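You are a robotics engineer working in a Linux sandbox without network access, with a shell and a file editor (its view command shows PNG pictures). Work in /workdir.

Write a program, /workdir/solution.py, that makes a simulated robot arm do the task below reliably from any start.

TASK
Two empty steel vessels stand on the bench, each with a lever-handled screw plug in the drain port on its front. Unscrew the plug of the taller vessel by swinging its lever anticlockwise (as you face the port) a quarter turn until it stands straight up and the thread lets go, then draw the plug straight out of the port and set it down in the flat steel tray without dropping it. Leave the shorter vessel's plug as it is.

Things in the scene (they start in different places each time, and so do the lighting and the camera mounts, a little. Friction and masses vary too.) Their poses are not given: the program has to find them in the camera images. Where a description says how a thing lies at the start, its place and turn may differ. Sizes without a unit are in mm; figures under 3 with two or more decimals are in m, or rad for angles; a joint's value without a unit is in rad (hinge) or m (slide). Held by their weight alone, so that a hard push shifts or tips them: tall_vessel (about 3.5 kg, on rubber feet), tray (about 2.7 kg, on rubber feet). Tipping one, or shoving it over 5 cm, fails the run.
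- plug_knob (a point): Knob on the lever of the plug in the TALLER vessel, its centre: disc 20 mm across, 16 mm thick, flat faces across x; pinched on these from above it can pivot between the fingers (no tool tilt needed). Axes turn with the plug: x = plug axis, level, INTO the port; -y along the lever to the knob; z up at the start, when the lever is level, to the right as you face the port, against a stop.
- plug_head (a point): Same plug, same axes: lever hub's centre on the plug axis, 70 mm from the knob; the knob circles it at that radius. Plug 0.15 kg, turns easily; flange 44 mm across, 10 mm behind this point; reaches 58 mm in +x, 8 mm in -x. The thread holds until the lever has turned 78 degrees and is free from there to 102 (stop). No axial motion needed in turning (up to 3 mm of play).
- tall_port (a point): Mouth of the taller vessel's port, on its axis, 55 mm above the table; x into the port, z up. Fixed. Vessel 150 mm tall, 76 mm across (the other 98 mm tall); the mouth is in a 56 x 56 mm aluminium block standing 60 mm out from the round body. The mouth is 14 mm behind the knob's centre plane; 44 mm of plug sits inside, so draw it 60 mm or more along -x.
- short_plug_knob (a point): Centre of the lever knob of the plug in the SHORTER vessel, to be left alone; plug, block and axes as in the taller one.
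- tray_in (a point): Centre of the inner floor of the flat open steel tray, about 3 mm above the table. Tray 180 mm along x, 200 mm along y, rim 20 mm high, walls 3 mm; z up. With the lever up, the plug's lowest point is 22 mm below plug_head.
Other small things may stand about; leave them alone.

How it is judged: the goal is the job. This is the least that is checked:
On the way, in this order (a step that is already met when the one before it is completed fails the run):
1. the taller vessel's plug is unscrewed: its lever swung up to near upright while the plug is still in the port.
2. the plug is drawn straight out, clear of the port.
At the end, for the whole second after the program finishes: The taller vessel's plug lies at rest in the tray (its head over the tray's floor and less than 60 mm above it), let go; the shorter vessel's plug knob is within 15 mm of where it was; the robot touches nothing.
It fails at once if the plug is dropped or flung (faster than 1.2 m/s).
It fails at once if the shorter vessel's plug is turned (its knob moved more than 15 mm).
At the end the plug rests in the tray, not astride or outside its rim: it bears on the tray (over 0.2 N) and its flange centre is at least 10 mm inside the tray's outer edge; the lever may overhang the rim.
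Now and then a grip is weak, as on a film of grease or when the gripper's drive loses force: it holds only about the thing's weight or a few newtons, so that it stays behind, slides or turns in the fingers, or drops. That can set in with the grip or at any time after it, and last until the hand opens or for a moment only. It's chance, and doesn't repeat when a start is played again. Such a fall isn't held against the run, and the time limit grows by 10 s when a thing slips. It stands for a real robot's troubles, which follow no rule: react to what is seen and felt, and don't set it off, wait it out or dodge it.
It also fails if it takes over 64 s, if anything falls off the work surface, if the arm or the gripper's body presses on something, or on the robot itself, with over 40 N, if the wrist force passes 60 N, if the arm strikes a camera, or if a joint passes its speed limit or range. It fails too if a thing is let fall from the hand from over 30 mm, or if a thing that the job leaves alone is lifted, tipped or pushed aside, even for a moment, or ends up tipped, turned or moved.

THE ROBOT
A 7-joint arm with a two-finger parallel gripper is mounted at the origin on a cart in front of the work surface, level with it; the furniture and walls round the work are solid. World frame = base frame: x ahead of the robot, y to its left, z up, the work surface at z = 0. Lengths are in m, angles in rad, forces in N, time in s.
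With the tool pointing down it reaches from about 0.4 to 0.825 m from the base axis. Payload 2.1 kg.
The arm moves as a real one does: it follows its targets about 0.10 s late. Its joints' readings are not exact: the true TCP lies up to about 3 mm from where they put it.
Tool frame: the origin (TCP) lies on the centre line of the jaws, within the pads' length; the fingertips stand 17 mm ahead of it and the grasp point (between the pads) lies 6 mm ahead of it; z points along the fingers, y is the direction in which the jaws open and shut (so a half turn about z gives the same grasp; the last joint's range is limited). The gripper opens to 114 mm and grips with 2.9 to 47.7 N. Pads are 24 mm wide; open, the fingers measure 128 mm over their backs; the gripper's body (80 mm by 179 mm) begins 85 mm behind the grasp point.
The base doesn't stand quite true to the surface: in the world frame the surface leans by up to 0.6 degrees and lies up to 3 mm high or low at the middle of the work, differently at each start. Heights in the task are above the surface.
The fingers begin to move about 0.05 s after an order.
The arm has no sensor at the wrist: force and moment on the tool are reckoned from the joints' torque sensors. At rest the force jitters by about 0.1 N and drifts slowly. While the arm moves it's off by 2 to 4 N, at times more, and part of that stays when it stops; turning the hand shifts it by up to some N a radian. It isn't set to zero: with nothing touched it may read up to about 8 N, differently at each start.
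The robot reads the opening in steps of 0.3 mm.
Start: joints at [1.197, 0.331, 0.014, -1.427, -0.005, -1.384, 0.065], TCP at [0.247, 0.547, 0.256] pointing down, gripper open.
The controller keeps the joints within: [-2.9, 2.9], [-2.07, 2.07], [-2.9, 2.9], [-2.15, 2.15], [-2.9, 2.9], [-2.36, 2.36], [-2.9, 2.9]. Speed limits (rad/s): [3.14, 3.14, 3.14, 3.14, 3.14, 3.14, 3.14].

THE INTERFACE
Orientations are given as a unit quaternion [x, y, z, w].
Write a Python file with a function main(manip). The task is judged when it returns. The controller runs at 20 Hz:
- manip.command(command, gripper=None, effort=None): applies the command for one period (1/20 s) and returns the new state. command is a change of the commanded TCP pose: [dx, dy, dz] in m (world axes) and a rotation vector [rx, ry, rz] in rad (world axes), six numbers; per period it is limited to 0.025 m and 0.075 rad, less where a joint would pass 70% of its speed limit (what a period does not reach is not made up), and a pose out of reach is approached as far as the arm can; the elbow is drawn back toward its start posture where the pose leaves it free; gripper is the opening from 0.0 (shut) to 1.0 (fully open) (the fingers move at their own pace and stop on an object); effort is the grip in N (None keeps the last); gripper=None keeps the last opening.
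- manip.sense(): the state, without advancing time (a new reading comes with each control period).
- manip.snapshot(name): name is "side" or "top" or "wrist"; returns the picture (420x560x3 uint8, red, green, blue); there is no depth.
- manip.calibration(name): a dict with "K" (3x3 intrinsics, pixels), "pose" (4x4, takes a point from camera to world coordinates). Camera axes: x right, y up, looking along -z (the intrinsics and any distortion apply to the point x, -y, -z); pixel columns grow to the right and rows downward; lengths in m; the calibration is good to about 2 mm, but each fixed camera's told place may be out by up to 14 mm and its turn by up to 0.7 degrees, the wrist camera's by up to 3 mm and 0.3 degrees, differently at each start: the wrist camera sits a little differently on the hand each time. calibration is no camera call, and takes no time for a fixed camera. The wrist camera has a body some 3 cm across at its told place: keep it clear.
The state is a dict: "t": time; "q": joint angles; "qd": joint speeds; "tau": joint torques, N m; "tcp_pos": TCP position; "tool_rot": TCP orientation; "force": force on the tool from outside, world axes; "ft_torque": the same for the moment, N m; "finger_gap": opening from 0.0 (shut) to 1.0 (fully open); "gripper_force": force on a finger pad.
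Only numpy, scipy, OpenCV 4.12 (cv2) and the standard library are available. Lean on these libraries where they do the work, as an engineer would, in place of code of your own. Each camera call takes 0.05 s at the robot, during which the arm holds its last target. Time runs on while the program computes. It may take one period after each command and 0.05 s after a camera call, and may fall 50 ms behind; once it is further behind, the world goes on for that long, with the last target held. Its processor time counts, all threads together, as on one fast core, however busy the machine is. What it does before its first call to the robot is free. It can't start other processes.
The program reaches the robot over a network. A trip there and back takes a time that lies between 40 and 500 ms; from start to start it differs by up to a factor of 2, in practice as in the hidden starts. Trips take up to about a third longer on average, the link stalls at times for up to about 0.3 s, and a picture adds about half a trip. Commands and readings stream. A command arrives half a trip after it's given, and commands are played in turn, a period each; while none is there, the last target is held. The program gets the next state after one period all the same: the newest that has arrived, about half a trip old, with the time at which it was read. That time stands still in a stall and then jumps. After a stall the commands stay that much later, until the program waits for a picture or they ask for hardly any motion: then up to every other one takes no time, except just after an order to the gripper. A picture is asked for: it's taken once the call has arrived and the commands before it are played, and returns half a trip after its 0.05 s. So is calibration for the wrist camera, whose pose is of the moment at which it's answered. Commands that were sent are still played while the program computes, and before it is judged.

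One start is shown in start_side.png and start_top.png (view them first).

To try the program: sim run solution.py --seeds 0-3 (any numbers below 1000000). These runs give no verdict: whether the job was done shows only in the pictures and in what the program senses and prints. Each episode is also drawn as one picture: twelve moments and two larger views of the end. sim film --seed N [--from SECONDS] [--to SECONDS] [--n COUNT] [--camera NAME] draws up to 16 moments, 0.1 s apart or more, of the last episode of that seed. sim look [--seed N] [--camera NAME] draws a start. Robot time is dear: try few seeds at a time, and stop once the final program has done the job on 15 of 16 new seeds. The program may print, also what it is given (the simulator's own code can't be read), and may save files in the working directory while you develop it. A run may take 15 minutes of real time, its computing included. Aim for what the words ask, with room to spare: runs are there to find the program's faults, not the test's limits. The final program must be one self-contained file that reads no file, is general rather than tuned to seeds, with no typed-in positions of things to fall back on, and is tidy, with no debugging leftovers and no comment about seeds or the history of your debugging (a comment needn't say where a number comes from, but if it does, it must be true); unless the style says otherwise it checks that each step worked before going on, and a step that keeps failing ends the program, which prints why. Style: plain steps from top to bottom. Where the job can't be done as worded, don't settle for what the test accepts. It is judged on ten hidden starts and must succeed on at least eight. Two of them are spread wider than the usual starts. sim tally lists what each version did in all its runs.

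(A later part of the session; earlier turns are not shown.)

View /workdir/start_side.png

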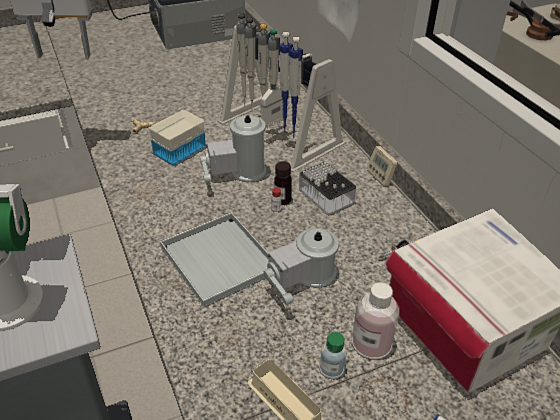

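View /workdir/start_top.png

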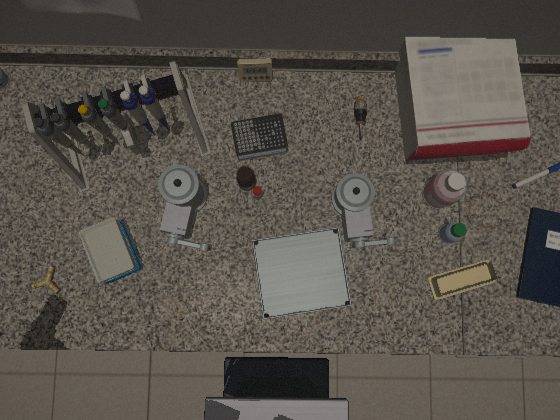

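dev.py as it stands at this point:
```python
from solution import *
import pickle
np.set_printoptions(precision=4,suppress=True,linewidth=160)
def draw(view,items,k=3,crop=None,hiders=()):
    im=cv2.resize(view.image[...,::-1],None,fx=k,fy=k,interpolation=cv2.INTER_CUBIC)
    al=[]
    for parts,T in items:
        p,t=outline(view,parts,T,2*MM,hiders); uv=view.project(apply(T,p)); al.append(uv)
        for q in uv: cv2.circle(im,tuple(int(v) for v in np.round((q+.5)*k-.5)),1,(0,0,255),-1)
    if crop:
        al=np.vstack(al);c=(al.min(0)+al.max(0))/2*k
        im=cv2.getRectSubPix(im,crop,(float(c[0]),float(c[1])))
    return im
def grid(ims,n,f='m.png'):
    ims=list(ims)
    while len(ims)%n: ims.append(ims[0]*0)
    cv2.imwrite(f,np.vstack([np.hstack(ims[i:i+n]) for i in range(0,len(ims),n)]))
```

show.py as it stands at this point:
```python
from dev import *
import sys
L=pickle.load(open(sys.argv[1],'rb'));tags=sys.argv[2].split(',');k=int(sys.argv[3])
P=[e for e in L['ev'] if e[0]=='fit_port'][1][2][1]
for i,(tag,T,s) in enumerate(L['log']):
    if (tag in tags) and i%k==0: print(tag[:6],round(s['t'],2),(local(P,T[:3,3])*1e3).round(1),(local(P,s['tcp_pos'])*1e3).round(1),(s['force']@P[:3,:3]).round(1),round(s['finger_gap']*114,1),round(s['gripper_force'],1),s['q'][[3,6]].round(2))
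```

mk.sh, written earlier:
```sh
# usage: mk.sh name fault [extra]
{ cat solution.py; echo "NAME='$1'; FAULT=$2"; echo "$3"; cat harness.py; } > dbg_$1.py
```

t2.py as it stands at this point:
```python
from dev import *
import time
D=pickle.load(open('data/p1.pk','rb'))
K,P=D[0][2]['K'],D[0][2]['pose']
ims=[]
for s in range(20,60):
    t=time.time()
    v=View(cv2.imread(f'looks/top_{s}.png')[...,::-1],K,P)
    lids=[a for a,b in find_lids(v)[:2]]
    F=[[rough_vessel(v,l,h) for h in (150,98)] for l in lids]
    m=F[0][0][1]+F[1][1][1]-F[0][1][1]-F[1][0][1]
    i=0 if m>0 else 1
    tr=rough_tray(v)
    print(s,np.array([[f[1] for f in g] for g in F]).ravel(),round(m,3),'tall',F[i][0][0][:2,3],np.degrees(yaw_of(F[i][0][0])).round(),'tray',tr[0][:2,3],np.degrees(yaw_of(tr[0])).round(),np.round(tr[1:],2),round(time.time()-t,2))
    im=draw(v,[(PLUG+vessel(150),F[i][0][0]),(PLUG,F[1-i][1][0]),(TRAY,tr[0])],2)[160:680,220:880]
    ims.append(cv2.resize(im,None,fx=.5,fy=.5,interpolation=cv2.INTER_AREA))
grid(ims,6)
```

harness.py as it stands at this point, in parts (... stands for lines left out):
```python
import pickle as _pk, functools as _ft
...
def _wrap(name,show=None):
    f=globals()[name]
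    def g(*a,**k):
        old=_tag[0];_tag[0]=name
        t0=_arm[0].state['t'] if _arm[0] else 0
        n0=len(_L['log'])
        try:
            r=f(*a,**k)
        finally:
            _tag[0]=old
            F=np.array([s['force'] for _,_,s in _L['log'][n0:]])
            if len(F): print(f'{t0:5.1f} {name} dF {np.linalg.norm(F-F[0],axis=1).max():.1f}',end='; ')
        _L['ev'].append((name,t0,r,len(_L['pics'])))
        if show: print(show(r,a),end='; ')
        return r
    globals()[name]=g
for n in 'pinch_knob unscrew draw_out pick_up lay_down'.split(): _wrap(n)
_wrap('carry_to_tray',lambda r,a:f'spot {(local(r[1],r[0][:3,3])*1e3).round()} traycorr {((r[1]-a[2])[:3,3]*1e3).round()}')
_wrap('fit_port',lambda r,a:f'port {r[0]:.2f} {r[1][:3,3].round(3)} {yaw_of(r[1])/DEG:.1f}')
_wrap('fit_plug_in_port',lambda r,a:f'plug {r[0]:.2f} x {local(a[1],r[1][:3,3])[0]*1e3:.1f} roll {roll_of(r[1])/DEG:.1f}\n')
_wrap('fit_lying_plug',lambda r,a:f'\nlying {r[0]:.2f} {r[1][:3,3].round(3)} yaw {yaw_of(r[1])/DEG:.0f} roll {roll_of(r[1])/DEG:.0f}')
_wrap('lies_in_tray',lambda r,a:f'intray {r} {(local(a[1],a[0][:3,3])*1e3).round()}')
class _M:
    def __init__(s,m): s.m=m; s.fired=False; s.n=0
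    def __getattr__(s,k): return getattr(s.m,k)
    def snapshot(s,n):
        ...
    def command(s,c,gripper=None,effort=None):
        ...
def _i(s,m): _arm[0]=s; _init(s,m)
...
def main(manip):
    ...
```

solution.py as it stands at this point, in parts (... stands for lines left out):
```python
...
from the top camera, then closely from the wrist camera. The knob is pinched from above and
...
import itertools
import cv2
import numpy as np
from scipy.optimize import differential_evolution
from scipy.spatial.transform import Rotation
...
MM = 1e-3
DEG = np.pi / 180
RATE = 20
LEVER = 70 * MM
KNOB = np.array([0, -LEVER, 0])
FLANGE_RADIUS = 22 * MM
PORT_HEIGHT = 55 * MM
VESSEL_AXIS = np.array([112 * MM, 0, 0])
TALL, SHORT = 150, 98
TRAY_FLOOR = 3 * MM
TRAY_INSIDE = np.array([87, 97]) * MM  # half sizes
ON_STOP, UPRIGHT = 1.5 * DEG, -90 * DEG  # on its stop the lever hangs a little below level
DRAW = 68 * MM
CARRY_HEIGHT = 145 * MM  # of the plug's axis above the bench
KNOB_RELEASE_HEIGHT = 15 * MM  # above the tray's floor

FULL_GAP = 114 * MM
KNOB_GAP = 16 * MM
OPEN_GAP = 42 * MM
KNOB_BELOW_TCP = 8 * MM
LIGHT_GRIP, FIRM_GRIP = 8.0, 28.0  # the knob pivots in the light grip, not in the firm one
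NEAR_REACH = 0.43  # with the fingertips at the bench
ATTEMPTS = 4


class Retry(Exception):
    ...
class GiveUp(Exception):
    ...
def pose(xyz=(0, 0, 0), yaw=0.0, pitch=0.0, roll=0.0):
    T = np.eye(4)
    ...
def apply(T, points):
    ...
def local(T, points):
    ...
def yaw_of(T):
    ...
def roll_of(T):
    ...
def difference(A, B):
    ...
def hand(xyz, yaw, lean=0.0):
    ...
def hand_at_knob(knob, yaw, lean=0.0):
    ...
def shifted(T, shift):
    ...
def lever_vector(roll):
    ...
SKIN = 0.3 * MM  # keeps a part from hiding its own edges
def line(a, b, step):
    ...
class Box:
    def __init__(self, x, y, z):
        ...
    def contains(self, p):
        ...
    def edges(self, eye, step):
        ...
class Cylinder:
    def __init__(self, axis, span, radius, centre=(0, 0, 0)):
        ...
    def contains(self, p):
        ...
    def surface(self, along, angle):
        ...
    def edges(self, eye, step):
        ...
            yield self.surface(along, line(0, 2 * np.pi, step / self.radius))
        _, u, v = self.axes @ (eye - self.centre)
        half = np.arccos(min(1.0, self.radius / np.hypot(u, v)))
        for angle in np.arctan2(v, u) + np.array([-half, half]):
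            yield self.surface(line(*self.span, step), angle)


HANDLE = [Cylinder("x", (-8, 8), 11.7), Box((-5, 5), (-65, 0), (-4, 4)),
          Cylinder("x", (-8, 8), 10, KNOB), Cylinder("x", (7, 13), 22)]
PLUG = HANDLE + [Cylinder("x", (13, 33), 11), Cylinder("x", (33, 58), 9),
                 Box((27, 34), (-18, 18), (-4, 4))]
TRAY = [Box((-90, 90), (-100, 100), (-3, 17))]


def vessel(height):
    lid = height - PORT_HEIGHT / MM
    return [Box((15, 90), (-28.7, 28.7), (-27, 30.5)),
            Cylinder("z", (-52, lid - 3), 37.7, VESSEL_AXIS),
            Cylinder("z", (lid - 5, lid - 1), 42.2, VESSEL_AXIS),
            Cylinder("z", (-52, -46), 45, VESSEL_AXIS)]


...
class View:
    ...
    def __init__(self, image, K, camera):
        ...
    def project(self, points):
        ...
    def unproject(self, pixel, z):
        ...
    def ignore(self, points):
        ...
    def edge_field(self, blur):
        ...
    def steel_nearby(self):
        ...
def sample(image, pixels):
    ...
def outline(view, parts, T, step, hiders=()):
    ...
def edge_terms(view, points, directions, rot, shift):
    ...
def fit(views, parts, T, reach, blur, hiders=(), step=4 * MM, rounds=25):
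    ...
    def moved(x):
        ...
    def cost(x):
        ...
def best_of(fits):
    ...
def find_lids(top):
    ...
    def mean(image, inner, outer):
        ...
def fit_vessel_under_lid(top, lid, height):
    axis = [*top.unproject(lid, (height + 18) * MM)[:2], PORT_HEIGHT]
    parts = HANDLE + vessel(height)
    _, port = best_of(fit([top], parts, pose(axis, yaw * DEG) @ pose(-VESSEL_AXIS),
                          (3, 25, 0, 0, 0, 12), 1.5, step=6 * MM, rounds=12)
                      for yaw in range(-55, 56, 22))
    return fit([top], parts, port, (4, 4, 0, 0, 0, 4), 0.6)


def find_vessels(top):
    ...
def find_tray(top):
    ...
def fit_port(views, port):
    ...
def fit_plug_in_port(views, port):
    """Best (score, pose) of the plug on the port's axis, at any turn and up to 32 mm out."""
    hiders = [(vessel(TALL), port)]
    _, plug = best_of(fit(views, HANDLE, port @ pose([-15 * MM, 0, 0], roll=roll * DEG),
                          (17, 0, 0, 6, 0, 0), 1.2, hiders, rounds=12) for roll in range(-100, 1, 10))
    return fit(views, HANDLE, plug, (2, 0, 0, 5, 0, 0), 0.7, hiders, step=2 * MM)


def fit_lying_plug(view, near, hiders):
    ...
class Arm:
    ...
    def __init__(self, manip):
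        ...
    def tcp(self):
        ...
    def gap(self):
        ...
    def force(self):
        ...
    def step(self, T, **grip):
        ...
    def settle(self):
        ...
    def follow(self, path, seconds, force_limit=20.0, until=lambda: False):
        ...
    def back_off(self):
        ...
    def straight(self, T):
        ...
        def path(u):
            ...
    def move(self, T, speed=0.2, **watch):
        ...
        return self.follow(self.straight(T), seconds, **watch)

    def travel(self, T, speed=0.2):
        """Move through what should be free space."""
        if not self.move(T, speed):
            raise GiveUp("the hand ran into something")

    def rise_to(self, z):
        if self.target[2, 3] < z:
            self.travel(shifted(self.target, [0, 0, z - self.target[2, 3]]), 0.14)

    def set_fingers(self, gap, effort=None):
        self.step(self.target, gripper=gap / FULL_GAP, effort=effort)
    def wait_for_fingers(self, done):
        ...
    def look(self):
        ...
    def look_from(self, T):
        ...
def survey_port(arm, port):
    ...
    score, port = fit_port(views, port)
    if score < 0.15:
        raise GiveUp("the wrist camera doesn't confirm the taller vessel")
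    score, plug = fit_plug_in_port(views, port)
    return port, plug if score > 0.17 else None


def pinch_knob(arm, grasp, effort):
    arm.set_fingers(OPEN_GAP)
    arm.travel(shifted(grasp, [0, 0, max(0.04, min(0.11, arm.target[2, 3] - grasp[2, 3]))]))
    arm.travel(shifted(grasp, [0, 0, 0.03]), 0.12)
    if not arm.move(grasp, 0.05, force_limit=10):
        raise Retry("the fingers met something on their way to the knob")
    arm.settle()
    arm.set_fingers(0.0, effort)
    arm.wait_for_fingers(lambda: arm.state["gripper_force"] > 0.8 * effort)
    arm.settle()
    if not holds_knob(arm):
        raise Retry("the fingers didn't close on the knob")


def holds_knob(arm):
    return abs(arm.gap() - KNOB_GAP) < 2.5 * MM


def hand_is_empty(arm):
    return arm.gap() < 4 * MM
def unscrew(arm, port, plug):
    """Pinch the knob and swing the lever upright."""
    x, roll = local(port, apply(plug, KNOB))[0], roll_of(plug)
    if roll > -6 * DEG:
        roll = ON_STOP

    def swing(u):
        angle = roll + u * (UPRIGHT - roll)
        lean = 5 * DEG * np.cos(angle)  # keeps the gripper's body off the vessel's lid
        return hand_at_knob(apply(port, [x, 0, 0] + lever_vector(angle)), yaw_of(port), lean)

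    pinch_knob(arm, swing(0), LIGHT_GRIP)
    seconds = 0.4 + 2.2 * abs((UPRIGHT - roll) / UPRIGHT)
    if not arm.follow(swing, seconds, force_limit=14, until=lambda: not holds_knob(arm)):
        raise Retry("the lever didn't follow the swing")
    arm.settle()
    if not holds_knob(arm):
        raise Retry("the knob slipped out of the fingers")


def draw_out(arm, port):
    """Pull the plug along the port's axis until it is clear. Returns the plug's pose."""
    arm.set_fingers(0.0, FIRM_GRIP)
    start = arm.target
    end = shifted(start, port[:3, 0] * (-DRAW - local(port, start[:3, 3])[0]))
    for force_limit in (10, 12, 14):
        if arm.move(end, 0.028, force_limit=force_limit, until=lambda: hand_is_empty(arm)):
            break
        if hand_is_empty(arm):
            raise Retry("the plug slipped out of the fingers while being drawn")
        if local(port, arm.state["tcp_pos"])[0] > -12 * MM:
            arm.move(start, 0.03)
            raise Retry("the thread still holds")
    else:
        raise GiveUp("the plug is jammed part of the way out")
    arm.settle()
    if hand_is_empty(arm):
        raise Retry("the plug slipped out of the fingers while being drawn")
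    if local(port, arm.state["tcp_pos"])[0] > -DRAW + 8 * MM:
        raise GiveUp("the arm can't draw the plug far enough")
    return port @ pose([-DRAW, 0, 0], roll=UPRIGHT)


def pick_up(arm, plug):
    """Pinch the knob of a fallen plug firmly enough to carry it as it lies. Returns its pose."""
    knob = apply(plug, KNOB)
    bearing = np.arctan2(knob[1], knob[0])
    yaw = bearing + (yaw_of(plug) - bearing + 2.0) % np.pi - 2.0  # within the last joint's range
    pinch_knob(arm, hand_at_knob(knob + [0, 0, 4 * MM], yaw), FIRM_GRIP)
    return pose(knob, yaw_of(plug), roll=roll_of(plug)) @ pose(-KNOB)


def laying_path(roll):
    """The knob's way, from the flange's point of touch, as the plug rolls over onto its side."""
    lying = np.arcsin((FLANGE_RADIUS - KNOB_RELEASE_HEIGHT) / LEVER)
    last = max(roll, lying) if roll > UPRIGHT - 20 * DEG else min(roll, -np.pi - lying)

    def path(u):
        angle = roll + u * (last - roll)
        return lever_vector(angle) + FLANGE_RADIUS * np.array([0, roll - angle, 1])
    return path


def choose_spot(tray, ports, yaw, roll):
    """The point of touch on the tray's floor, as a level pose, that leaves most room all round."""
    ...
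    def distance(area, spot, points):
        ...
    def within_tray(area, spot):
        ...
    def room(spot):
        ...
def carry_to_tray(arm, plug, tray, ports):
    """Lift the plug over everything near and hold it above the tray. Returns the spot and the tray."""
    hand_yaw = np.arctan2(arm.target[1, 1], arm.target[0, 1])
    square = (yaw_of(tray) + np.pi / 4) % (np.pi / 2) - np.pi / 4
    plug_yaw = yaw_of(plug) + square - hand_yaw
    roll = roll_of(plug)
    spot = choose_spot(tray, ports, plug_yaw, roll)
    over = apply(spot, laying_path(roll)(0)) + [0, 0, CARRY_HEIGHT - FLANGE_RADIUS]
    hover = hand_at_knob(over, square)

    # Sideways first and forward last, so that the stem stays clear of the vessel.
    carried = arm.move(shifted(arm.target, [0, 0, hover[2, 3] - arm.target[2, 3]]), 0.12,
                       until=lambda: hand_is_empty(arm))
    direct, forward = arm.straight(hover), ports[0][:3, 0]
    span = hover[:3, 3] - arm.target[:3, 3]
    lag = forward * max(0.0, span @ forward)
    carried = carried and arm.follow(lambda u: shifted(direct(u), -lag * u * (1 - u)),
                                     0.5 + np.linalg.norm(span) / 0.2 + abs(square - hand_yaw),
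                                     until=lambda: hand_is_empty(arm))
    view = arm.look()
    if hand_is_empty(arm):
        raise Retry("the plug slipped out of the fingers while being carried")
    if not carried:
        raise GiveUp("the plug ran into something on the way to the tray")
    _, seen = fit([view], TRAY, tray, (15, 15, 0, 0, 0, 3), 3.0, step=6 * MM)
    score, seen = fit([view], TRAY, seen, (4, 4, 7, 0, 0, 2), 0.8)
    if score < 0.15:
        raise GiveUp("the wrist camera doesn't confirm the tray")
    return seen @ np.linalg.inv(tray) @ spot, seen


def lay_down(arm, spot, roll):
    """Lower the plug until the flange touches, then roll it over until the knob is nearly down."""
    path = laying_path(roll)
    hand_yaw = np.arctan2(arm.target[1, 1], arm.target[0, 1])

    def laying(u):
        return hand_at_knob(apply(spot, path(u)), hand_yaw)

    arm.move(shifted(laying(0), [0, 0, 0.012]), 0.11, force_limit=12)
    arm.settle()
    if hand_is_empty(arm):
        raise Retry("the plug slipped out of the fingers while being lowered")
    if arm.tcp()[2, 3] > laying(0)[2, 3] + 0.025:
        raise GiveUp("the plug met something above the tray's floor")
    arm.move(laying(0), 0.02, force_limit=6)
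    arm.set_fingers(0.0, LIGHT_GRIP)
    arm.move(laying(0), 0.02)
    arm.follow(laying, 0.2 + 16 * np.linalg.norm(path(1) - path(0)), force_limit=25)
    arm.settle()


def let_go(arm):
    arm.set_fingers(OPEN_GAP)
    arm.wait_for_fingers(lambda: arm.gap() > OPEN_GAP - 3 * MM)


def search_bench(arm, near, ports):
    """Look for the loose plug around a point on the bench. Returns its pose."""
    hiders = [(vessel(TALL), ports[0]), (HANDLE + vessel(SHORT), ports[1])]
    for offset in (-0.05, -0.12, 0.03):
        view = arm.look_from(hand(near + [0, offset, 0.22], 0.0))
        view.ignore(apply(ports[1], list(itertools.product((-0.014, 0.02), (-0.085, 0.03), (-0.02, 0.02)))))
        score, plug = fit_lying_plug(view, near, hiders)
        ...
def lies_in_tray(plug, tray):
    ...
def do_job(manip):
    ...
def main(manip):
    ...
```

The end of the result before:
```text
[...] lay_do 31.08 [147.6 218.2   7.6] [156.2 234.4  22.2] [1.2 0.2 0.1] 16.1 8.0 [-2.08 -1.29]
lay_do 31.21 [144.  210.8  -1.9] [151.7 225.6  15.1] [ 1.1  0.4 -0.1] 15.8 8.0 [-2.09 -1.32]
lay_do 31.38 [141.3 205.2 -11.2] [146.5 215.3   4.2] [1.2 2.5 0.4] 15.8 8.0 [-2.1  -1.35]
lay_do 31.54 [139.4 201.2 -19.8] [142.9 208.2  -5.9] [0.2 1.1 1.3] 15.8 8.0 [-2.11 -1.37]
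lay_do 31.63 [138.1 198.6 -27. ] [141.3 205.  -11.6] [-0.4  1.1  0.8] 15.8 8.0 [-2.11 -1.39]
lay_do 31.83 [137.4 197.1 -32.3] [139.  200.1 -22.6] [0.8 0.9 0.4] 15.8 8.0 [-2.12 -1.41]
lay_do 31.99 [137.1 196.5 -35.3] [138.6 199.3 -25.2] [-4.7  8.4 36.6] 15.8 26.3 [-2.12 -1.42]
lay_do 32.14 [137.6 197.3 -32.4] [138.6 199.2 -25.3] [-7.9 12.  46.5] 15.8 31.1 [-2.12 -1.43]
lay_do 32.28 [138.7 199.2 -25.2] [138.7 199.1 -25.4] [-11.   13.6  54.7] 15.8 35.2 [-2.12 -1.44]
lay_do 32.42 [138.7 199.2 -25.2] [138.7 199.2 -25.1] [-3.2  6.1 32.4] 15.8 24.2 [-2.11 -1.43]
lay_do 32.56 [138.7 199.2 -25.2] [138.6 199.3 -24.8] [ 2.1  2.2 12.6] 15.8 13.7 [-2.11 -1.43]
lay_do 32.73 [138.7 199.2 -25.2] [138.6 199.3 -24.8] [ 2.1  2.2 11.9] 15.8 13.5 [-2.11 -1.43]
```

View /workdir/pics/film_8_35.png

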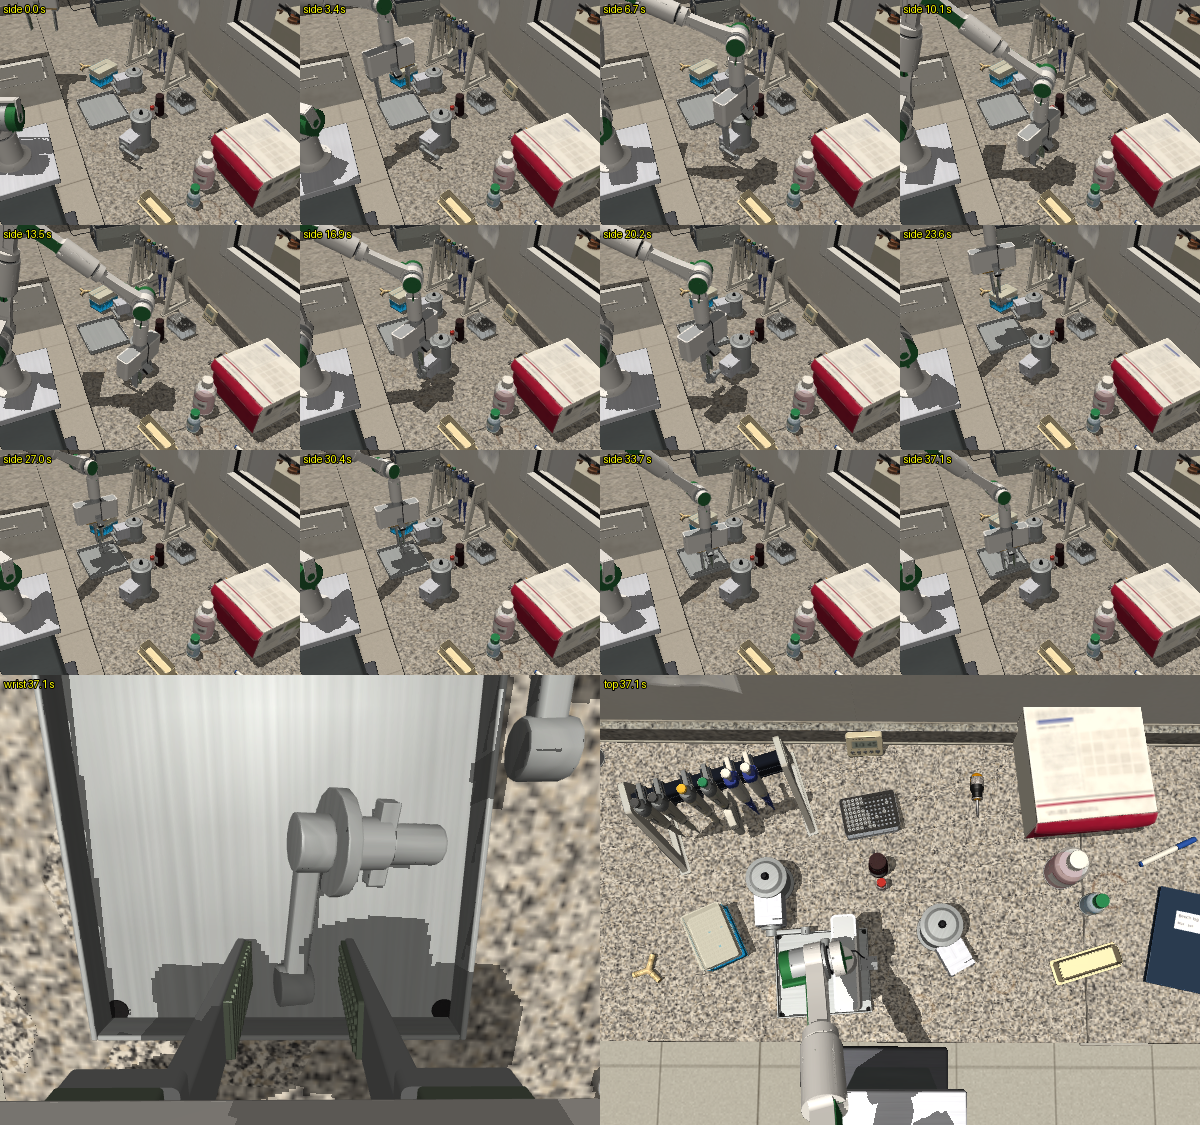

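```bash
cd /workdir; python3 -c "
from dev import *
L=pickle.load(open('data/r_a_5046.pk','rb'))
grid([cv2.resize(p[1][...,::-1],None,fx=1.3,fy=1.3) for p in L['pics'][:2]],2)"; python3 show.py data/r_a_4110.pk draw_out 4;python3 show.py data/r_a_5046.pk unscrew 4
```

View /workdir/pics/film_8_29.png

View /workdir/m.png

```text
draw_o 12.96 [-0.4  0.  78. ] [-0.5 -0.1 78.4] [-1.  -3.7  8. ] 16.4 8.0 [-1.99 -1.64]
draw_o 13.18 [-2.3  0.  78. ] [-0.2 -0.3 78.6] [-0.6 -3.7  7.8] 16.1 28.0 [-1.99 -1.64]
draw_o 13.38 [-6.3  0.  78. ] [-0.5 -0.2 78.5] [ 0.1 -4.2  6.2] 16.1 28.0 [-1.99 -1.63]
draw_o 13.41 [-12.1   0.   78. ] [-0.6 -0.2 78.5] [ 0.4 -3.9  6.3] 16.1 28.0 [-1.99 -1.64]
draw_o 13.73 [-19.1   0.   78. ] [-6.6 -0.1 78.3] [ 1.2 -4.   5.4] 16.1 28.0 [-2.   -1.63]
draw_o 13.97 [-26.9   0.   78. ] [-14.    0.2  78.1] [ 1.  -1.7  6.2] 16.1 28.0 [-2.02 -1.64]
draw_o 14.15 [-35.2   0.   78. ] [-22.7   0.6  76.7] [ 1.7 -2.8 -0.1] 16.1 28.0 [-2.03 -1.64]
draw_o 14.38 [-43.4   0.   78. ] [-30.7   0.7  77.1] [ 0.3 -1.4  1.3] 16.1 28.0 [-2.05 -1.64]
draw_o 14.58 [-51.1  -0.   78. ] [-38.6   1.3  77.6] [ 0.4 -0.5  1.2] 16.1 28.0 [-2.07 -1.63]
draw_o 14.78 [-57.8   0.   78. ] [-48.1   3.4  77.4] [ 0.5 -1.5 -0.9] 16.1 27.9 [-2.09 -1.64]
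draw_o 14.97 [-58.2   1.4  77.8] [-52.8   3.4  77.8] [-0.  -1.   0.4] 16.1 27.9 [-2.1  -1.64]
draw_o 15.18 [-50.5   4.2  77.5] [-60.8  -0.6  78. ] [-1.1  0.5 -0.2] 16.1 27.9 [-2.11 -1.63]
draw_o 15.38 [-50.5   4.2  77.5] [-56.7   0.6  77. ] [-1.4 -0.3 -1.9] 16.1 27.9 [-2.1  -1.64]
draw_o 15.57 [-50.5   4.2  77.5] [-50.1   6.5  77.3] [-0.4 -1.  -0.6] 16.1 27.9 [-2.09 -1.64]
draw_o 15.76 [-50.5   4.2  77.5] [-51.5   4.   77.4] [0.5 0.4 0.1] 16.1 27.9 [-2.09 -1.64]
draw_o 15.97 [-51.6   3.9  77.5] [-51.4   4.6  77.5] [-1.2 -0.6  0.8] 16.1 27.9 [-2.09 -1.64]
draw_o 16.18 [-58.3   2.3  77.7] [-51.    5.3  77.6] [-1.  -0.7 -0.8] 16.1 27.9 [-2.09 -1.64]
draw_o 16.38 [-65.6   0.6  77.9] [-56.2   1.9  78.1] [ 0.1  0.5 -1.5] 16.1 27.9 [-2.1  -1.64]
draw_o 16.57 [-68.   0.  78.] [-66.1  -0.4  78.1] [-0.  -0.1 -1.9] 16.1 27.9 [-2.12 -1.63]
draw_o 16.77 [-68.   0.  78.] [-68.6  -1.1  78.2] [-0.9  0.3 -1. ] 16.1 27.9 [-2.12 -1.63]
unscre 8.88 [ -0.5 -70.7   6.3] [ -0.6 -70.8   5.8] [-3.6  2.   1.6] 16.7 7.9 [-1.89 -0.78]
unscre 9.19 [ -0.5 -70.7   8.9] [ -0.7 -70.8   5.7] [-3.3  1.1  2.1] 16.7 7.9 [-1.89 -0.78]
unscre 9.38 [ -0.5 -70.4  14.7] [ -0.7 -70.8   6.2] [-3.2  2.3  1. ] 16.7 7.8 [-1.89 -0.78]
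unscre 9.59 [ -0.5 -69.1  22.9] [ -1.  -71.4  10.2] [-2.1  1.5 -2.1] 16.1 8.0 [-1.89 -0.77]
unscre 9.79 [ -0.5 -66.1  32.7] [ -0.9 -71.5  18.3] [-2.1  3.8 -3.5] 16.1 8.0 [-1.88 -0.77]
unscre 9.99 [ -0.5 -61.1  43.2] [ -0.6 -69.2  28.2] [-2.   1.3 -2.3] 16.1 8.0 [-1.87 -0.76]
unscre 10.18 [ -0.5 -53.9  53.3] [ -0.4 -64.9  38.3] [-1.9  0.4 -2.5] 16.1 8.0 [-1.85 -0.75]
unscre 10.37 [ -0.5 -44.8  62.2] [ -0.2 -58.9  48. ] [-2.1 -1.4 -0.7] 16.1 8.0 [-1.83 -0.73]
unscre 10.58 [ -0.5 -34.5  69.1] [ -0.2 -48.8  60.4] [-1.6 -1.8 -2.2] 16.1 8.0 [-1.79 -0.7 ]
unscre 10.78 [ -0.5 -24.2  73.8] [ -0.3 -39.6  67.3] [-2.6 -0.9 -0.4] 16.1 8.0 [-1.76 -0.68]
unscre 10.98 [ -0.5 -14.6  76.5] [  0.1 -29.5  72.7] [-3.4 -3.9  1.2] 16.1 8.0 [-1.73 -0.66]
unscre 11.18 [-0.5 -6.9 77.7] [ -0.  -19.1  76.2] [-2.  -3.   2.9] 16.1 8.0 [-1.7  -0.64]
unscre 11.39 [-0.5 -1.8 78. ] [-0.7 -8.3 78.1] [-2.2 -1.8  3.3] 16.1 8.0 [-1.67 -0.62]
unscre 11.59 [-0.5  0.  78. ] [-0.8 -2.5 78.5] [-2.5 -3.3  4.7] 16.1 8.0 [-1.65 -0.61]
unscre 11.79 [-0.5  0.  78. ] [-0.8  0.9 78.5] [-3.3 -0.8  3.8] 16.1 8.0 [-1.64 -0.6 ]
```

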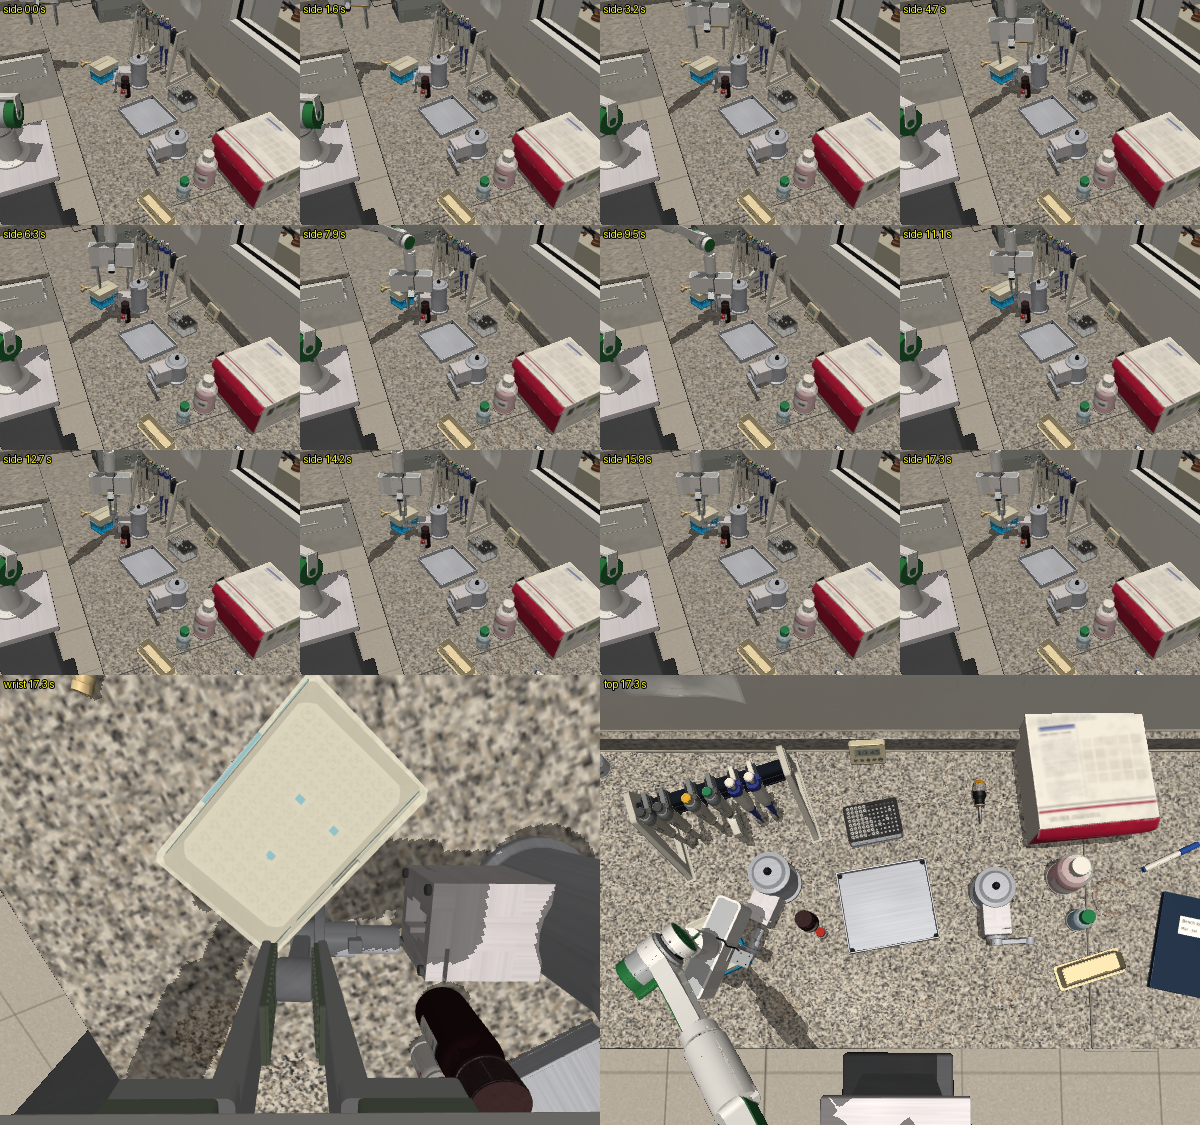

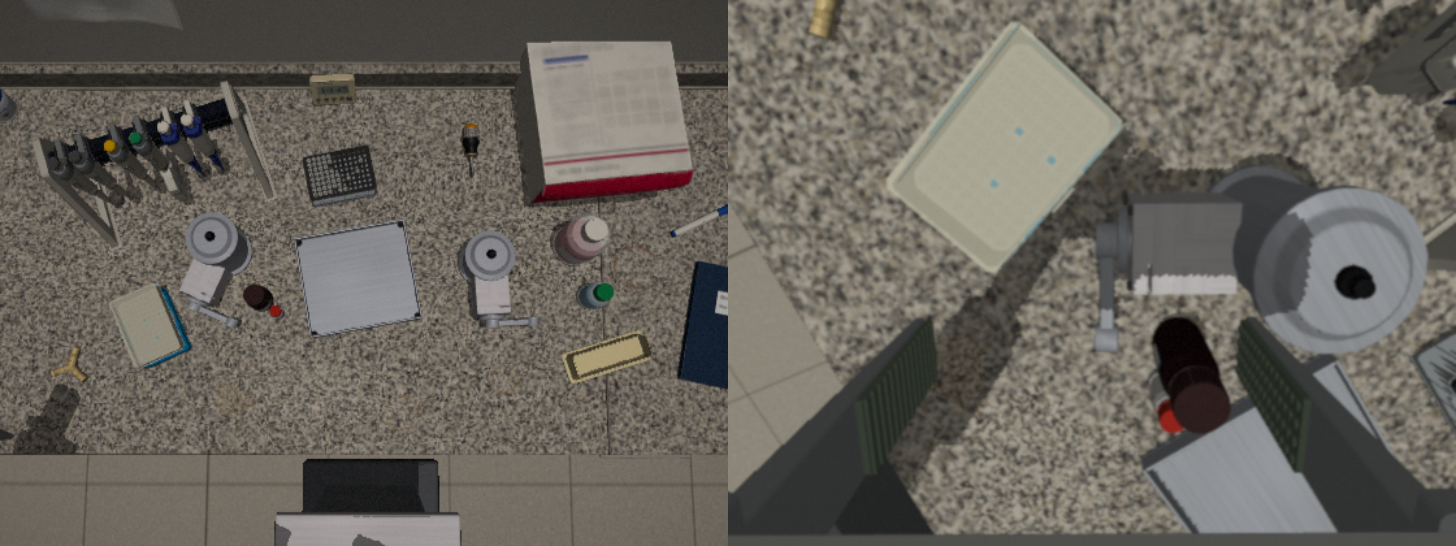

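```bash
cd /workdir; cat > t8.py <<'E'
from dev import *
import glob
B=[Box((14,76),(-28,28),(-28,28))]
sets=[]
for f in ('p2_4960','p2_4776'):
    D=pickle.load(open(f'data/{f}.pk','rb'));sets.append(([View(*D['pics'][i][1:4]) for i in (2,0,3,4)],D['P']))
def views(L):
    out=[]
    for n,im,K,m,s in L['pics']:
        T=pose(s['tcp_pos']);T[:3,:3]=Rotation.from_quat(s['tool_rot']).as_matrix();out.append(View(im,K,T@m))
    return out
for f in sorted(glob.glob('data/r_a_*')):
    L=pickle.load(open(f,'rb'));sets.append((views(L)[1:3],[e for e in L['ev'] if e[0]=='fit_port'][1][2][1]))
for V,P in sets:
    print('P',P[2,3].round(4),V[0].K[0,0].round(1))
    for name,M in (('block',B),('handle',HANDLE),('both',B+HANDLE)):
        print('  ',name,[ (local(P,fit(vs,M,P,(3,4,14,0,0,1.5),.7,step=2*MM,rounds=40)[1][:3,3])*1e3).round(1) for vs in [[v] for v in V]+[V[:2]]])
E
python3 t8.py
```

```text
P 0.0547 389.3
   block [array([1.5, 1. , 7.8]), array([1.5, 0.1, 9.3]), array([0.1, 0.7, 5.9]), array([0.7, 0.2, 5.5]), array([1.6, 0.2, 6.1])]
   handle [array([ 1.3, -4. , -8.3]), array([ -2. ,  -1.7, -13.4]), array([-0.4,  0.2, -3.2]), array([ 0.1, -0.2, -1.4]), array([0.3, 0.3, 1.8])]
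   both [array([ 1.1, -0.5,  1.1]), array([0.6, 0.4, 5. ]), array([-0.1,  1. ,  4.2]), array([0.3, 0.4, 5.4]), array([0.8, 0.5, 4.2])]
P 0.0474 389.3
   block [array([ 2.5, -0.9,  4.8]), array([0.5, 0.6, 8.5]), array([0.8, 0.3, 7.2]), array([0.9, 0.2, 7.3]), array([1.5, 0.4, 7.8])]
   handle [array([ 1.9, -4. , -6.8]), array([-0.3,  0.3, -3.2]), array([ 0.1, -0.6, -4.9]), array([ 0.1, -0.6, -3.4]), array([0.7, 0.8, 6.3])]
   both [array([ 1.7, -0.6,  2.6]), array([0.3, 1. , 6.6]), array([0.3, 0.3, 6.7]), array([0.4, 0.3, 7.1]), array([0.8, 0.9, 7.6])]
P 0.047 389.3
   block [array([1.2, 1.2, 9.7]), array([0.6, 0.9, 9.4]), array([0.9, 1. , 8.6])]
   handle [array([  0.9,  -4. , -10.2]), array([ -1.2,   1.3, -11.4]), array([-0.2,  1.1,  2.3])]
   both [array([0.8, 1.4, 6.7]), array([0.3, 1.5, 8.4]), array([0.5, 1.6, 7.8])]
P 0.0474 389.3
   block [array([1.7, 0.5, 7.3]), array([0.7, 0.9, 9.2]), array([1.1, 0.9, 8.3])]
   handle [array([  0.,  -4., -11.]), array([ -0.9,  -4. , -13.9]), array([-0.2, -0.3, -0.2])]
   both [array([1. , 1.1, 7.4]), array([0.6, 1. , 7.6]), array([0.7, 1. , 7.2])]
P 0.0485 389.3
   block [array([1.5, 1.2, 8.2]), array([0.7, 0.8, 6.9]), array([1.1, 0.8, 7.4])]
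   handle [array([ 0.8, -0.5, -1. ]), array([-0.4,  0.5, -0.5]), array([0.3, 0.6, 2. ])]
   both [array([0.7, 1.8, 8.2]), array([0.4, 1.3, 5.8]), array([0.6, 1.3, 6. ])]
P 0.051 389.3
   block [array([1.3, 1. , 7.9]), array([1. , 0.2, 7.4]), array([1.2, 0.3, 7.1])]
   handle [array([ 0.7, -3.1, -9.5]), array([-0.4, -0.8, -6.8]), array([-0.1, -0.9, -4. ])]
   both [array([1.1, 1.1, 7.2]), array([0.7, 1. , 5.4]), array([0.8, 0.9, 5.3])]
```

```bash
cd /workdir; cat > t9.py <<'E'
exec(open('t8.py').read().split('for V,P in sets:')[0])
Ps=[fit(V,B,shifted(P,[0,0,.007]),(3,3,5,0,0,1.5),.7,step=2*MM,rounds=40)[1] for V,P in sets]
def sc(M,hid,T=np.eye(4)):
    s=0
    for (V,_),P in zip(sets,Ps):
        for v in V:
            Q=P@T;p,d=outline(v,M,Q,2*MM,[(hid,P)])
            if len(p)<3:continue
            px,ideal,l=edge_terms(v,p,d,Q[None,:3,:3],Q[None,:3,3]);s+=(sample(v.edge_field(.6),px)*ideal).sum()
    return s
class Ring(Cylinder):
    def edges(s,eye,step): yield s.surface(s.span[1],line(0,2*np.pi,step/s.radius))
class Side(Cylinder):
    def edges(s,eye,step): return list(Cylinder.edges(s,eye,step))[2:]
def scan(name,f,*g):
    r=sorted([(round(f(*x)),x) for x in itertools.product(*g)],reverse=True);print(name,[(a,[float(c) for c in b]) for a,b in r[:6]])
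ax=lambda x:np.array([x*MM,0,0])
scan('lid',lambda x,z,r:sc([Ring('z',(z-1,z),r,ax(x))],[]),(110,111,112),np.arange(82,96,1.5),np.arange(40.5,44,.5))
body=[Cylinder('z',(-50,85),37,ax(111)),Cylinder('z',(84,88),42,ax(111))]+B
scan('foot',lambda x,z,r:sc([Ring('z',(z-1,z),r,ax(x))],body),(111,),np.arange(-56,-42,2),np.arange(41,47,1))
scan('body',lambda x,r:sc([Side('z',(-45,80),r,ax(x))],body[1:]),(110,111,112),np.arange(36,40,.5))
scan('flange',lambda x,z,r:sc([Cylinder('x',(7,13),r)],B,pose([x*MM,0,z*MM])),(-1.5,-1,-.5,0,.5),np.arange(-5,2,1),(21,21.5,22))
scan('hub',lambda x,z,r:sc([Cylinder('x',(-8,7),r)],B+HANDLE[3:],pose([x*MM,0,z*MM])),(-1.5,-1,-.5,0,.5),np.arange(-5,2,1),(11,11.5,12))
scan('knob',lambda x,y,z:sc([Cylinder('x',(-8,8),10,KNOB)],B,pose([x*MM,y*MM,z*MM])),(-2,-1,0,1),np.arange(-2,3,1),np.arange(-9,3,1))
E
python3 t9.py
```

```text
Traceback (most recent call last):
  File "/workdir/t9.py", line 18, in <module>
    scan('lid',lambda x,z,r:sc([Ring('z',(z-1,z),r,ax(x))],[]),(110,111,112),np.arange(82,96,1.5),np.arange(40.5,44,.5))
    ~~~~^^^^^^^^^^^^^^^^^^^^^^^^^^^^^^^^^^^^^^^^^^^^^^^^^^^^^^^^^^^^^^^^^^^^^^^^^^^^^^^^^^^^^^^^^^^^^^^^^^^^^^^^^^^^^^^^
  File "/workdir/t9.py", line 16, in scan
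    r=sorted([(round(f(*x)),x) for x in itertools.product(*g)],reverse=True);print(name,[(a,[float(c) for c in b]) for a,b in r[:6]])
                     ~^^^^
  File "/workdir/t9.py", line 18, in <lambda>
    scan('lid',lambda x,z,r:sc([Ring('z',(z-1,z),r,ax(x))],[]),(110,111,112),np.arange(82,96,1.5),np.arange(40.5,44,.5))
                            ~~^^^^^^^^^^^^^^^^^^^^^^^^^^^^^^^^
  File "/workdir/t9.py", line 7, in sc
    Q=P@T;p,d=outline(v,M,Q,2*MM,[(hid,P)])
              ~~~~~~~^^^^^^^^^^^^^^^^^^^^^^
  File "/workdir/solution.py", line 229, in outline
    visible &= ~np.any([solid.contains(probes) for solid in solids], axis=(0, 2))
                ~~~~~~^^^^^^^^^^^^^^^^^^^^^^^^^^^^^^^^^^^^^^^^^^^^^^^^^^^^^^^^^^^
numpy.exceptions.AxisError: axis 2 is out of bounds for array of dimension 1
```

```bash
cd /workdir; sed -i 's/ax(x))\],\[\])/ax(x))],B)/' t9.py; python3 t9.py
```

```text
lid [(3375, [112.0, 85.0, 42.5]), (3360, [111.0, 86.5, 42.5]), (3276, [111.0, 86.5, 42.0]), (3253, [110.0, 88.0, 42.0]), (3246, [112.0, 83.5, 42.5]), (3226, [112.0, 85.0, 43.0])]
foot [(710, [111.0, -46.0, 45.0]), (709, [111.0, -48.0, 45.0]), (701, [111.0, -44.0, 44.0]), (700, [111.0, -44.0, 45.0]), (700, [111.0, -46.0, 44.0]), (682, [111.0, -48.0, 44.0])]
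body [(840, [112.0, 38.0]), (838, [112.0, 37.5]), (836, [111.0, 37.5]), (770, [111.0, 38.0]), (769, [110.0, 37.0]), (758, [111.0, 37.0])]
flange [(1285, [-1.0, -2.0, 21.5]), (1284, [-1.0, -1.0, 21.5]), (1281, [-1.0, 0.0, 21.5]), (1280, [-1.0, -3.0, 21.5]), (1279, [-1.0, 1.0, 21.0]), (1278, [-1.0, 0.0, 21.0])]
hub [(764, [-0.5, -4.0, 11.5]), (764, [-0.5, -5.0, 11.5]), (757, [-0.5, -3.0, 11.5]), (752, [-0.5, -4.0, 11.0]), (750, [-0.5, -2.0, 11.5]), (750, [-0.5, -5.0, 11.0])]
knob [(608, [-1.0, -1.0, -7.0]), (605, [-1.0, 0.0, -5.0]), (603, [-1.0, 0.0, -4.0]), (603, [-1.0, -1.0, -6.0]), (600, [-1.0, -2.0, -9.0]), (594, [-1.0, 1.0, -2.0])]
```

```bash
cd /workdir; python3 - <<'E'
s=open('solution.py').read()
def rep(a,b):
    global s
    assert s.count(a)==1,a
    s=s.replace(a,b)
def between(a,b,new):
    global s
    i=s.index(a);j=s.index(b,i);s=s[:i]+new+s[j:]
rep('''ON_STOP, UPRIGHT = 1.5 * DEG, -90 * DEG  # on its stop the lever hangs a little below level
''','''ON_STOP, UPRIGHT = 3 * DEG, -90 * DEG  # on its stop the lever hangs a little below level
SAG = np.array([0, 0, -1.5 * MM])  # the plug lies at the bottom of its bore
STEM_CLEAR = 48 * MM  # drawn this far, the stem has left the port
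''')
rep('KNOB_RELEASE_HEIGHT = 15','KNOB_RELEASE_HEIGHT = 20')
rep('OPEN_GAP = 42','OPEN_GAP = 35')
rep('KNOB_BELOW_TCP = 8','KNOB_BELOW_TCP = 6')
rep('Cylinder("x", (-8, 8), 11.7)','Cylinder("x", (-8, 8), 11.5)')
between('    lid = height - PORT','\n\n\n# ------','''    lid = height - PORT_HEIGHT / MM - 9.5  # top of the lid's flange
    return [Box((14, 90), (-28, 28), (-28, 28)),
            Cylinder("z", (-52, lid - 2), 38, VESSEL_AXIS),
            Cylinder("z", (lid - 4, lid), 42.4, VESSEL_AXIS),
            Cylinder("z", (-53, -47), 45, VESSEL_AXIS)]''')
rep('(height + 18) * MM','(height + 10) * MM')
rep('port @ pose([-15 * MM, 0, 0], roll','port @ pose(SAG + [-15 * MM, 0, 0], roll')
rep('range(-100, 1, 10))\n    return','range(-98, 3, 10))\n    return')
rep('lean = 5 * DEG','lean = 6 * DEG')
rep('apply(port, [x, 0, 0] + lever_vector','apply(port, SAG + [x, 0, 0] + lever_vector')
rep('''    def rise_to(self, z):''','''    def feel_down(self, depth):
        """Sink slowly until something bears the hand up, and stay there. False if nothing does."""
        rest, sink = self.force()[2], 0.012 / RATE
        for period in range(int(depth / sink) + RATE // 2):
            self.step(shifted(self.target, [0, 0, -sink * (period * sink < depth)]))
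            if self.force()[2] - rest > 4.5:
                self.back_off()
                return True
        return False

    def rise_to(self, z):''')
between('def pinch_knob','def holds_knob','''def reach_down(arm, grasp):
    """Come straight down on a grasp with the fingers just wider than the knob."""
    arm.set_fingers(OPEN_GAP)
    arm.travel(shifted(grasp, [0, 0, np.clip(arm.target[2, 3] - grasp[2, 3], 0.04, 0.16)]))
    arm.wait_for_fingers(lambda: arm.gap() < OPEN_GAP + 20 * MM)
    if not (arm.move(shifted(grasp, [0, 0, 0.028]), 0.13, force_limit=12)
            and arm.move(grasp, 0.04, force_limit=10)):
        raise Retry("the fingers met something on their way to the knob")
    arm.settle()


def pinch_knob(arm, effort):
    arm.set_fingers(0.0, effort)
    arm.wait_for_fingers(lambda: arm.state["gripper_force"] > 0.8 * effort)
    arm.settle()
    if not holds_knob(arm):
        raise Retry("the fingers didn't close on the knob")


''')
rep('''    pinch_knob(arm, swing(0), LIGHT_GRIP)
''','''    reach_down(arm, swing(0))
    pinch_knob(arm, LIGHT_GRIP)
''')
between('def draw_out','def laying_path','''def draw_out(arm, port):
    """Pull the plug along the port's axis until it is clear. Returns the plug's pose."""
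    def drawn():
        return -local(port, arm.state["tcp_pos"])[0]

    arm.set_fingers(0.0, FIRM_GRIP)
    start, rest = arm.target, arm.force()
    end = shifted(start, port[:3, 0] * (-DRAW - local(port, start[:3, 3])[0]))
    for pull in (8, 10, 12):
        free = arm.move(end, 0.026, until=lambda: hand_is_empty(arm) or (arm.force() - rest) @ port[:3, 0] > pull)
        arm.settle()
        if hand_is_empty(arm):
            raise Retry("the plug slipped out of the fingers while being drawn")
        if free:
            break
        if drawn() < 12 * MM:
            arm.move(start, 0.03)
            arm.settle()
            raise Retry("the thread still holds")
        if drawn() > STEM_CLEAR:  # something stands before the port: give way to the side it pushes to
            side = np.sign(difference(arm.tcp(), end)[:3] @ port[:3, 1])
            end = shifted(end, port[:3, 1] * side * 15 * MM)
    if drawn() < STEM_CLEAR:
        raise GiveUp("the plug is jammed part of the way out")
    return port @ pose([-DRAW, 0, 0], roll=UPRIGHT)


def pick_up(arm, plug):
    """Pinch the knob of a fallen plug firmly enough to carry it as it lies. Returns its pose."""
    knob = apply(plug, KNOB)
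    bearing = np.arctan2(knob[1], knob[0])
    yaw = bearing + (yaw_of(plug) - bearing + 2.0) % np.pi - 2.0  # within the last joint's range
    reach_down(arm, hand_at_knob(knob + [0, 0, 12 * MM], yaw))
    if arm.feel_down(14 * MM):
        arm.move(shifted(arm.target, [0, 0, 2 * MM]))
    pinch_knob(arm, FIRM_GRIP)
    return pose(knob, yaw_of(plug), roll=roll_of(plug)) @ pose(-KNOB)


''')
rep('''    return seen @ np.linalg.inv(tray) @ spot, seen
''','''    seen[2, 3] = tray[2, 3]  # one view tells the height less well than the port did
    return seen @ np.linalg.inv(tray) @ spot, seen
''')
between('    def laying(u):','def let_go','''    def laying(u):
        return hand_at_knob(apply(spot, path(u)), hand_yaw)

    touched = not arm.move(shifted(laying(0), [0, 0, 16 * MM]), 0.1, force_limit=12)
    arm.settle()
    touched = touched or arm.feel_down(26 * MM)
    if hand_is_empty(arm):
        raise Retry("the plug slipped out of the fingers while being lowered")
    if not touched:
        raise GiveUp("the plug doesn't find the tray's floor")

    # A few mm of surprise in the height are the floor's; more than that is slip in the fingers.
    surprise = arm.target[2, 3] - laying(0)[2, 3]
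    floor = np.clip(surprise, -10 * MM, 4 * MM)
    arm.set_fingers(0.0, LIGHT_GRIP)
    arm.follow(lambda u: shifted(laying(u), [0, 0, surprise + u * (floor - surprise)]),
               0.4 + 18 * (np.linalg.norm(path(1) - path(0)) + surprise - floor))
    arm.settle()
    if arm.tcp()[2, 3] > laying(1)[2, 3] + 25 * MM and not hand_is_empty(arm):
        raise GiveUp("the plug won't lie down")


''')
open('solution.py','w').write(s)
E
sed -i "s/for n in 'pinch_knob/for n in 'reach_down pinch_knob/" harness.py
python3 t2.py >/dev/null 2>&1; cat > t10.py <<'E'
from dev import *
D=pickle.load(open('data/p1.pk','rb'))
K,P=D[0][2]['K'],D[0][2]['pose']
import solution
for s in range(20,60):
    v=View(cv2.imread(f'looks/top_{s}.png')[...,::-1],K,P)
    F=[[fit_vessel_under_lid(v,l,h) for h in (TALL,SHORT)] for l in find_lids(v)]
    m=F[0][0][0]+F[1][1][0]-F[0][1][0]-F[1][0][0];T=F[int(m<0)][0][1];tr=find_tray(v)
    print(s,round(abs(m),2),T[:2,3],round(yaw_of(T)/DEG),tr[:2,3],round(yaw_of(tr)/DEG))
E
python3 t10.py & bash mk.sh b None; sim run dbg_b.py --seeds 35,29,27; wait
```

```text
20 0.25 [ 0.4747 -0.0255] -10 [0.4471 0.121 ] 0
21 0.27 [0.41   0.2542] 16 [0.4852 0.1152] -3
22 0.31 [ 0.4783 -0.1914] 3 [0.4991 0.0455] -3
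23 0.34 [0.5502 0.3175] -11 [0.5205 0.1378] -13
24 0.21 [ 0.5267 -0.1684] 18 [0.5205 0.0791] 3
25 0.28 [0.4741 0.2131] -21 [ 0.5008 -0.0604] -4
26 0.2 [0.4921 0.123 ] 2 [ 0.432 -0.057] -6
27 0.23 [ 0.6271 -0.0325] -20 [0.5047 0.1727] 2
28 0.31 [0.4506 0.2461] 10 [0.5233 0.0689] -7
29 0.21 [0.5048 0.3066] -24 [0.5577 0.0291] 10
30 0.28 [0.5089 0.2272] -14 [0.469  0.0336] -9
31 0.14 [ 0.5801 -0.0816] 15 [ 0.4789 -0.0706] 9
32 0.12 [ 0.4521 -0.1117] -18 [0.4816 0.0268] 3
33 0.2 [ 0.4927 -0.1925] -25 [ 0.4888 -0.0228] -2
34 0.29 [0.4771 0.2825] -8 [0.4808 0.0291] -8
35 0.19 [ 0.4038 -0.1338] 28 [0.4123 0.1674] 3
36 0.24 [0.4751 0.2162] -19 [0.4275 0.0101] 10
37 0.25 [ 0.5807 -0.1827] -13 [0.4701 0.0882] -1
38 0.29 [0.5284 0.2106] 12 [0.5221 0.0051] 0
39 0.25 [ 0.4647 -0.1652] -7 [0.4745 0.1148] 9
40 0.18 [ 0.557  -0.1615] -22 [0.4596 0.02  ] -10
41 0.32 [0.416  0.2582] 11 [0.4319 0.082 ] -5
42 0.27 [0.5168 0.294 ] 20 [0.5363 0.0355] 4
43 0.26 [0.4473 0.1754] 0 [ 0.5149 -0.0389] 1
44 0.21 [0.4254 0.1709] 30 [0.4718 0.0272] -7
45 0.31 [0.4968 0.2298] -9 [ 0.5202 -0.0097] -10
46 0.25 [0.5504 0.2077] -8 [0.4559 0.0657] -5
47 0.3 [0.4755 0.2542] 19 [0.5322 0.0762] 4
48 0.25 [0.4864 0.2205] 31 [0.4194 0.1134] -10
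49 0.24 [0.5279 0.2575] 0 [0.4646 0.1473] 6
50 0.29 [0.4746 0.1924] 7 [ 0.5507 -0.089 ] -3
51 0.31 [ 0.5918 -0.0204] -24 [0.4888 0.0644] 4
52 0.16 [ 0.4531 -0.0164] -20 [0.4287 0.1124] 0
53 0.29 [ 0.5742 -0.135 ] 11 [ 0.5563 -0.0067] -3
54 0.16 [ 0.4442 -0.0943] 1 [0.4403 0.0543] 4
55 0.31 [ 0.5161 -0.1506] 3 [0.4877 0.1183] -1
56 0.25 [0.5057 0.19  ] 31 [0.4958 0.0142] -3
57 0.26 [0.4427 0.2396] 6 [ 0.4635 -0.0507] -4
58 0.17 [ 0.4663 -0.1617] -21 [ 0.5779 -0.0193] 0
59 0.21 [ 0.4361 -0.1487] 1 [0.5287 0.066 ] -6
seed 35: ran (38.55 s, 2.19 s of it while the program computed)
  peaks (forces smoothed over 0.04 s; joint_speed as a share of its limit): {'wrist_N': 16.66, 'joint_speed': 0.57}
  printed:
    port 0.63 [ 0.396 -0.154  0.054] 30.0; port 0.63 [ 0.395 -0.154  0.054] 30.1; plug 0.43 x -0.8 roll 3.9
    ;   7.7 reach_down dF 4.2;  11.6 pinch_knob dF 1.5;   7.7 unscrew dF 7.5;  16.4 draw_out dF 9.3;  19.3 carry_to_tray dF 6.3; spot [10. 50.  0.] traycorr [ 1. -3.  0.];  24.6 lay_down dF 19.0; 
    lying 0.45 [0.416 0.158 0.02 ] yaw 4 roll 14; intray True [16. 11. 18.]; Done: the plug lies in the tray.
    data/r_b_3957.pk
seed 29: ran (33.37 s, 2.58 s of it while the program computed)
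  peaks (forces smoothed over 0.04 s; joint_speed as a share of its limit): {'wrist_N': 16.51, 'joint_speed': 0.24}
  printed:
    port 0.54 [0.505 0.299 0.055] -22.1; port 0.58 [0.505 0.299 0.056] -22.3; plug 0.41 x -0.7 roll 2.4
    ;   5.8 reach_down dF 5.8;   8.7 pinch_knob dF 2.0;   5.8 unscrew dF 5.8;  12.2 draw_out dF 9.3;  16.1 carry_to_tray dF 13.4; spot [ 0. 50.  0.] traycorr [-1. -4.  0.];  20.8 lay_down dF 19.2; 
    lying 0.38 [0.565 0.031 0.025] yaw 10 roll 13; intray True [ 7. 11. 21.]; Done: the plug lies in the tray.
    data/r_b_5053.pk
seed 27: ran (35.68 s, 2.32 s of it while the program computed)
  peaks (forces smoothed over 0.04 s; joint_speed as a share of its limit): {'wrist_N': 15.12, 'joint_speed': 0.28}
  printed:
    port 0.59 [ 0.605 -0.061  0.058] -18.1; port 0.60 [ 0.604 -0.061  0.058] -18.0; plug 0.46 x -0.4 roll 3.7
    ;   7.6 reach_down dF 3.8;  10.9 pinch_knob dF 2.1;   7.6 unscrew dF 5.8;  14.5 draw_out dF 8.6;  17.4 carry_to_tray dF 5.4; spot [-20.  35.   0.] traycorr [2. 2. 0.];  22.0 lay_down dF 18.5; 
    lying 0.32 [0.553 0.129 0.027] yaw -175 roll -196; intray True [ 78. -22.  20.]; Done: the plug lies in the tray.
    data/r_b_6048.pk
seed 27 drawn, picture: /workdir/pics/film_11_27.png
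seed 29 drawn, picture: /workdir/pics/film_11_29.png
seed 35 drawn, picture: /workdir/pics/film_11_35.png
3 run
```

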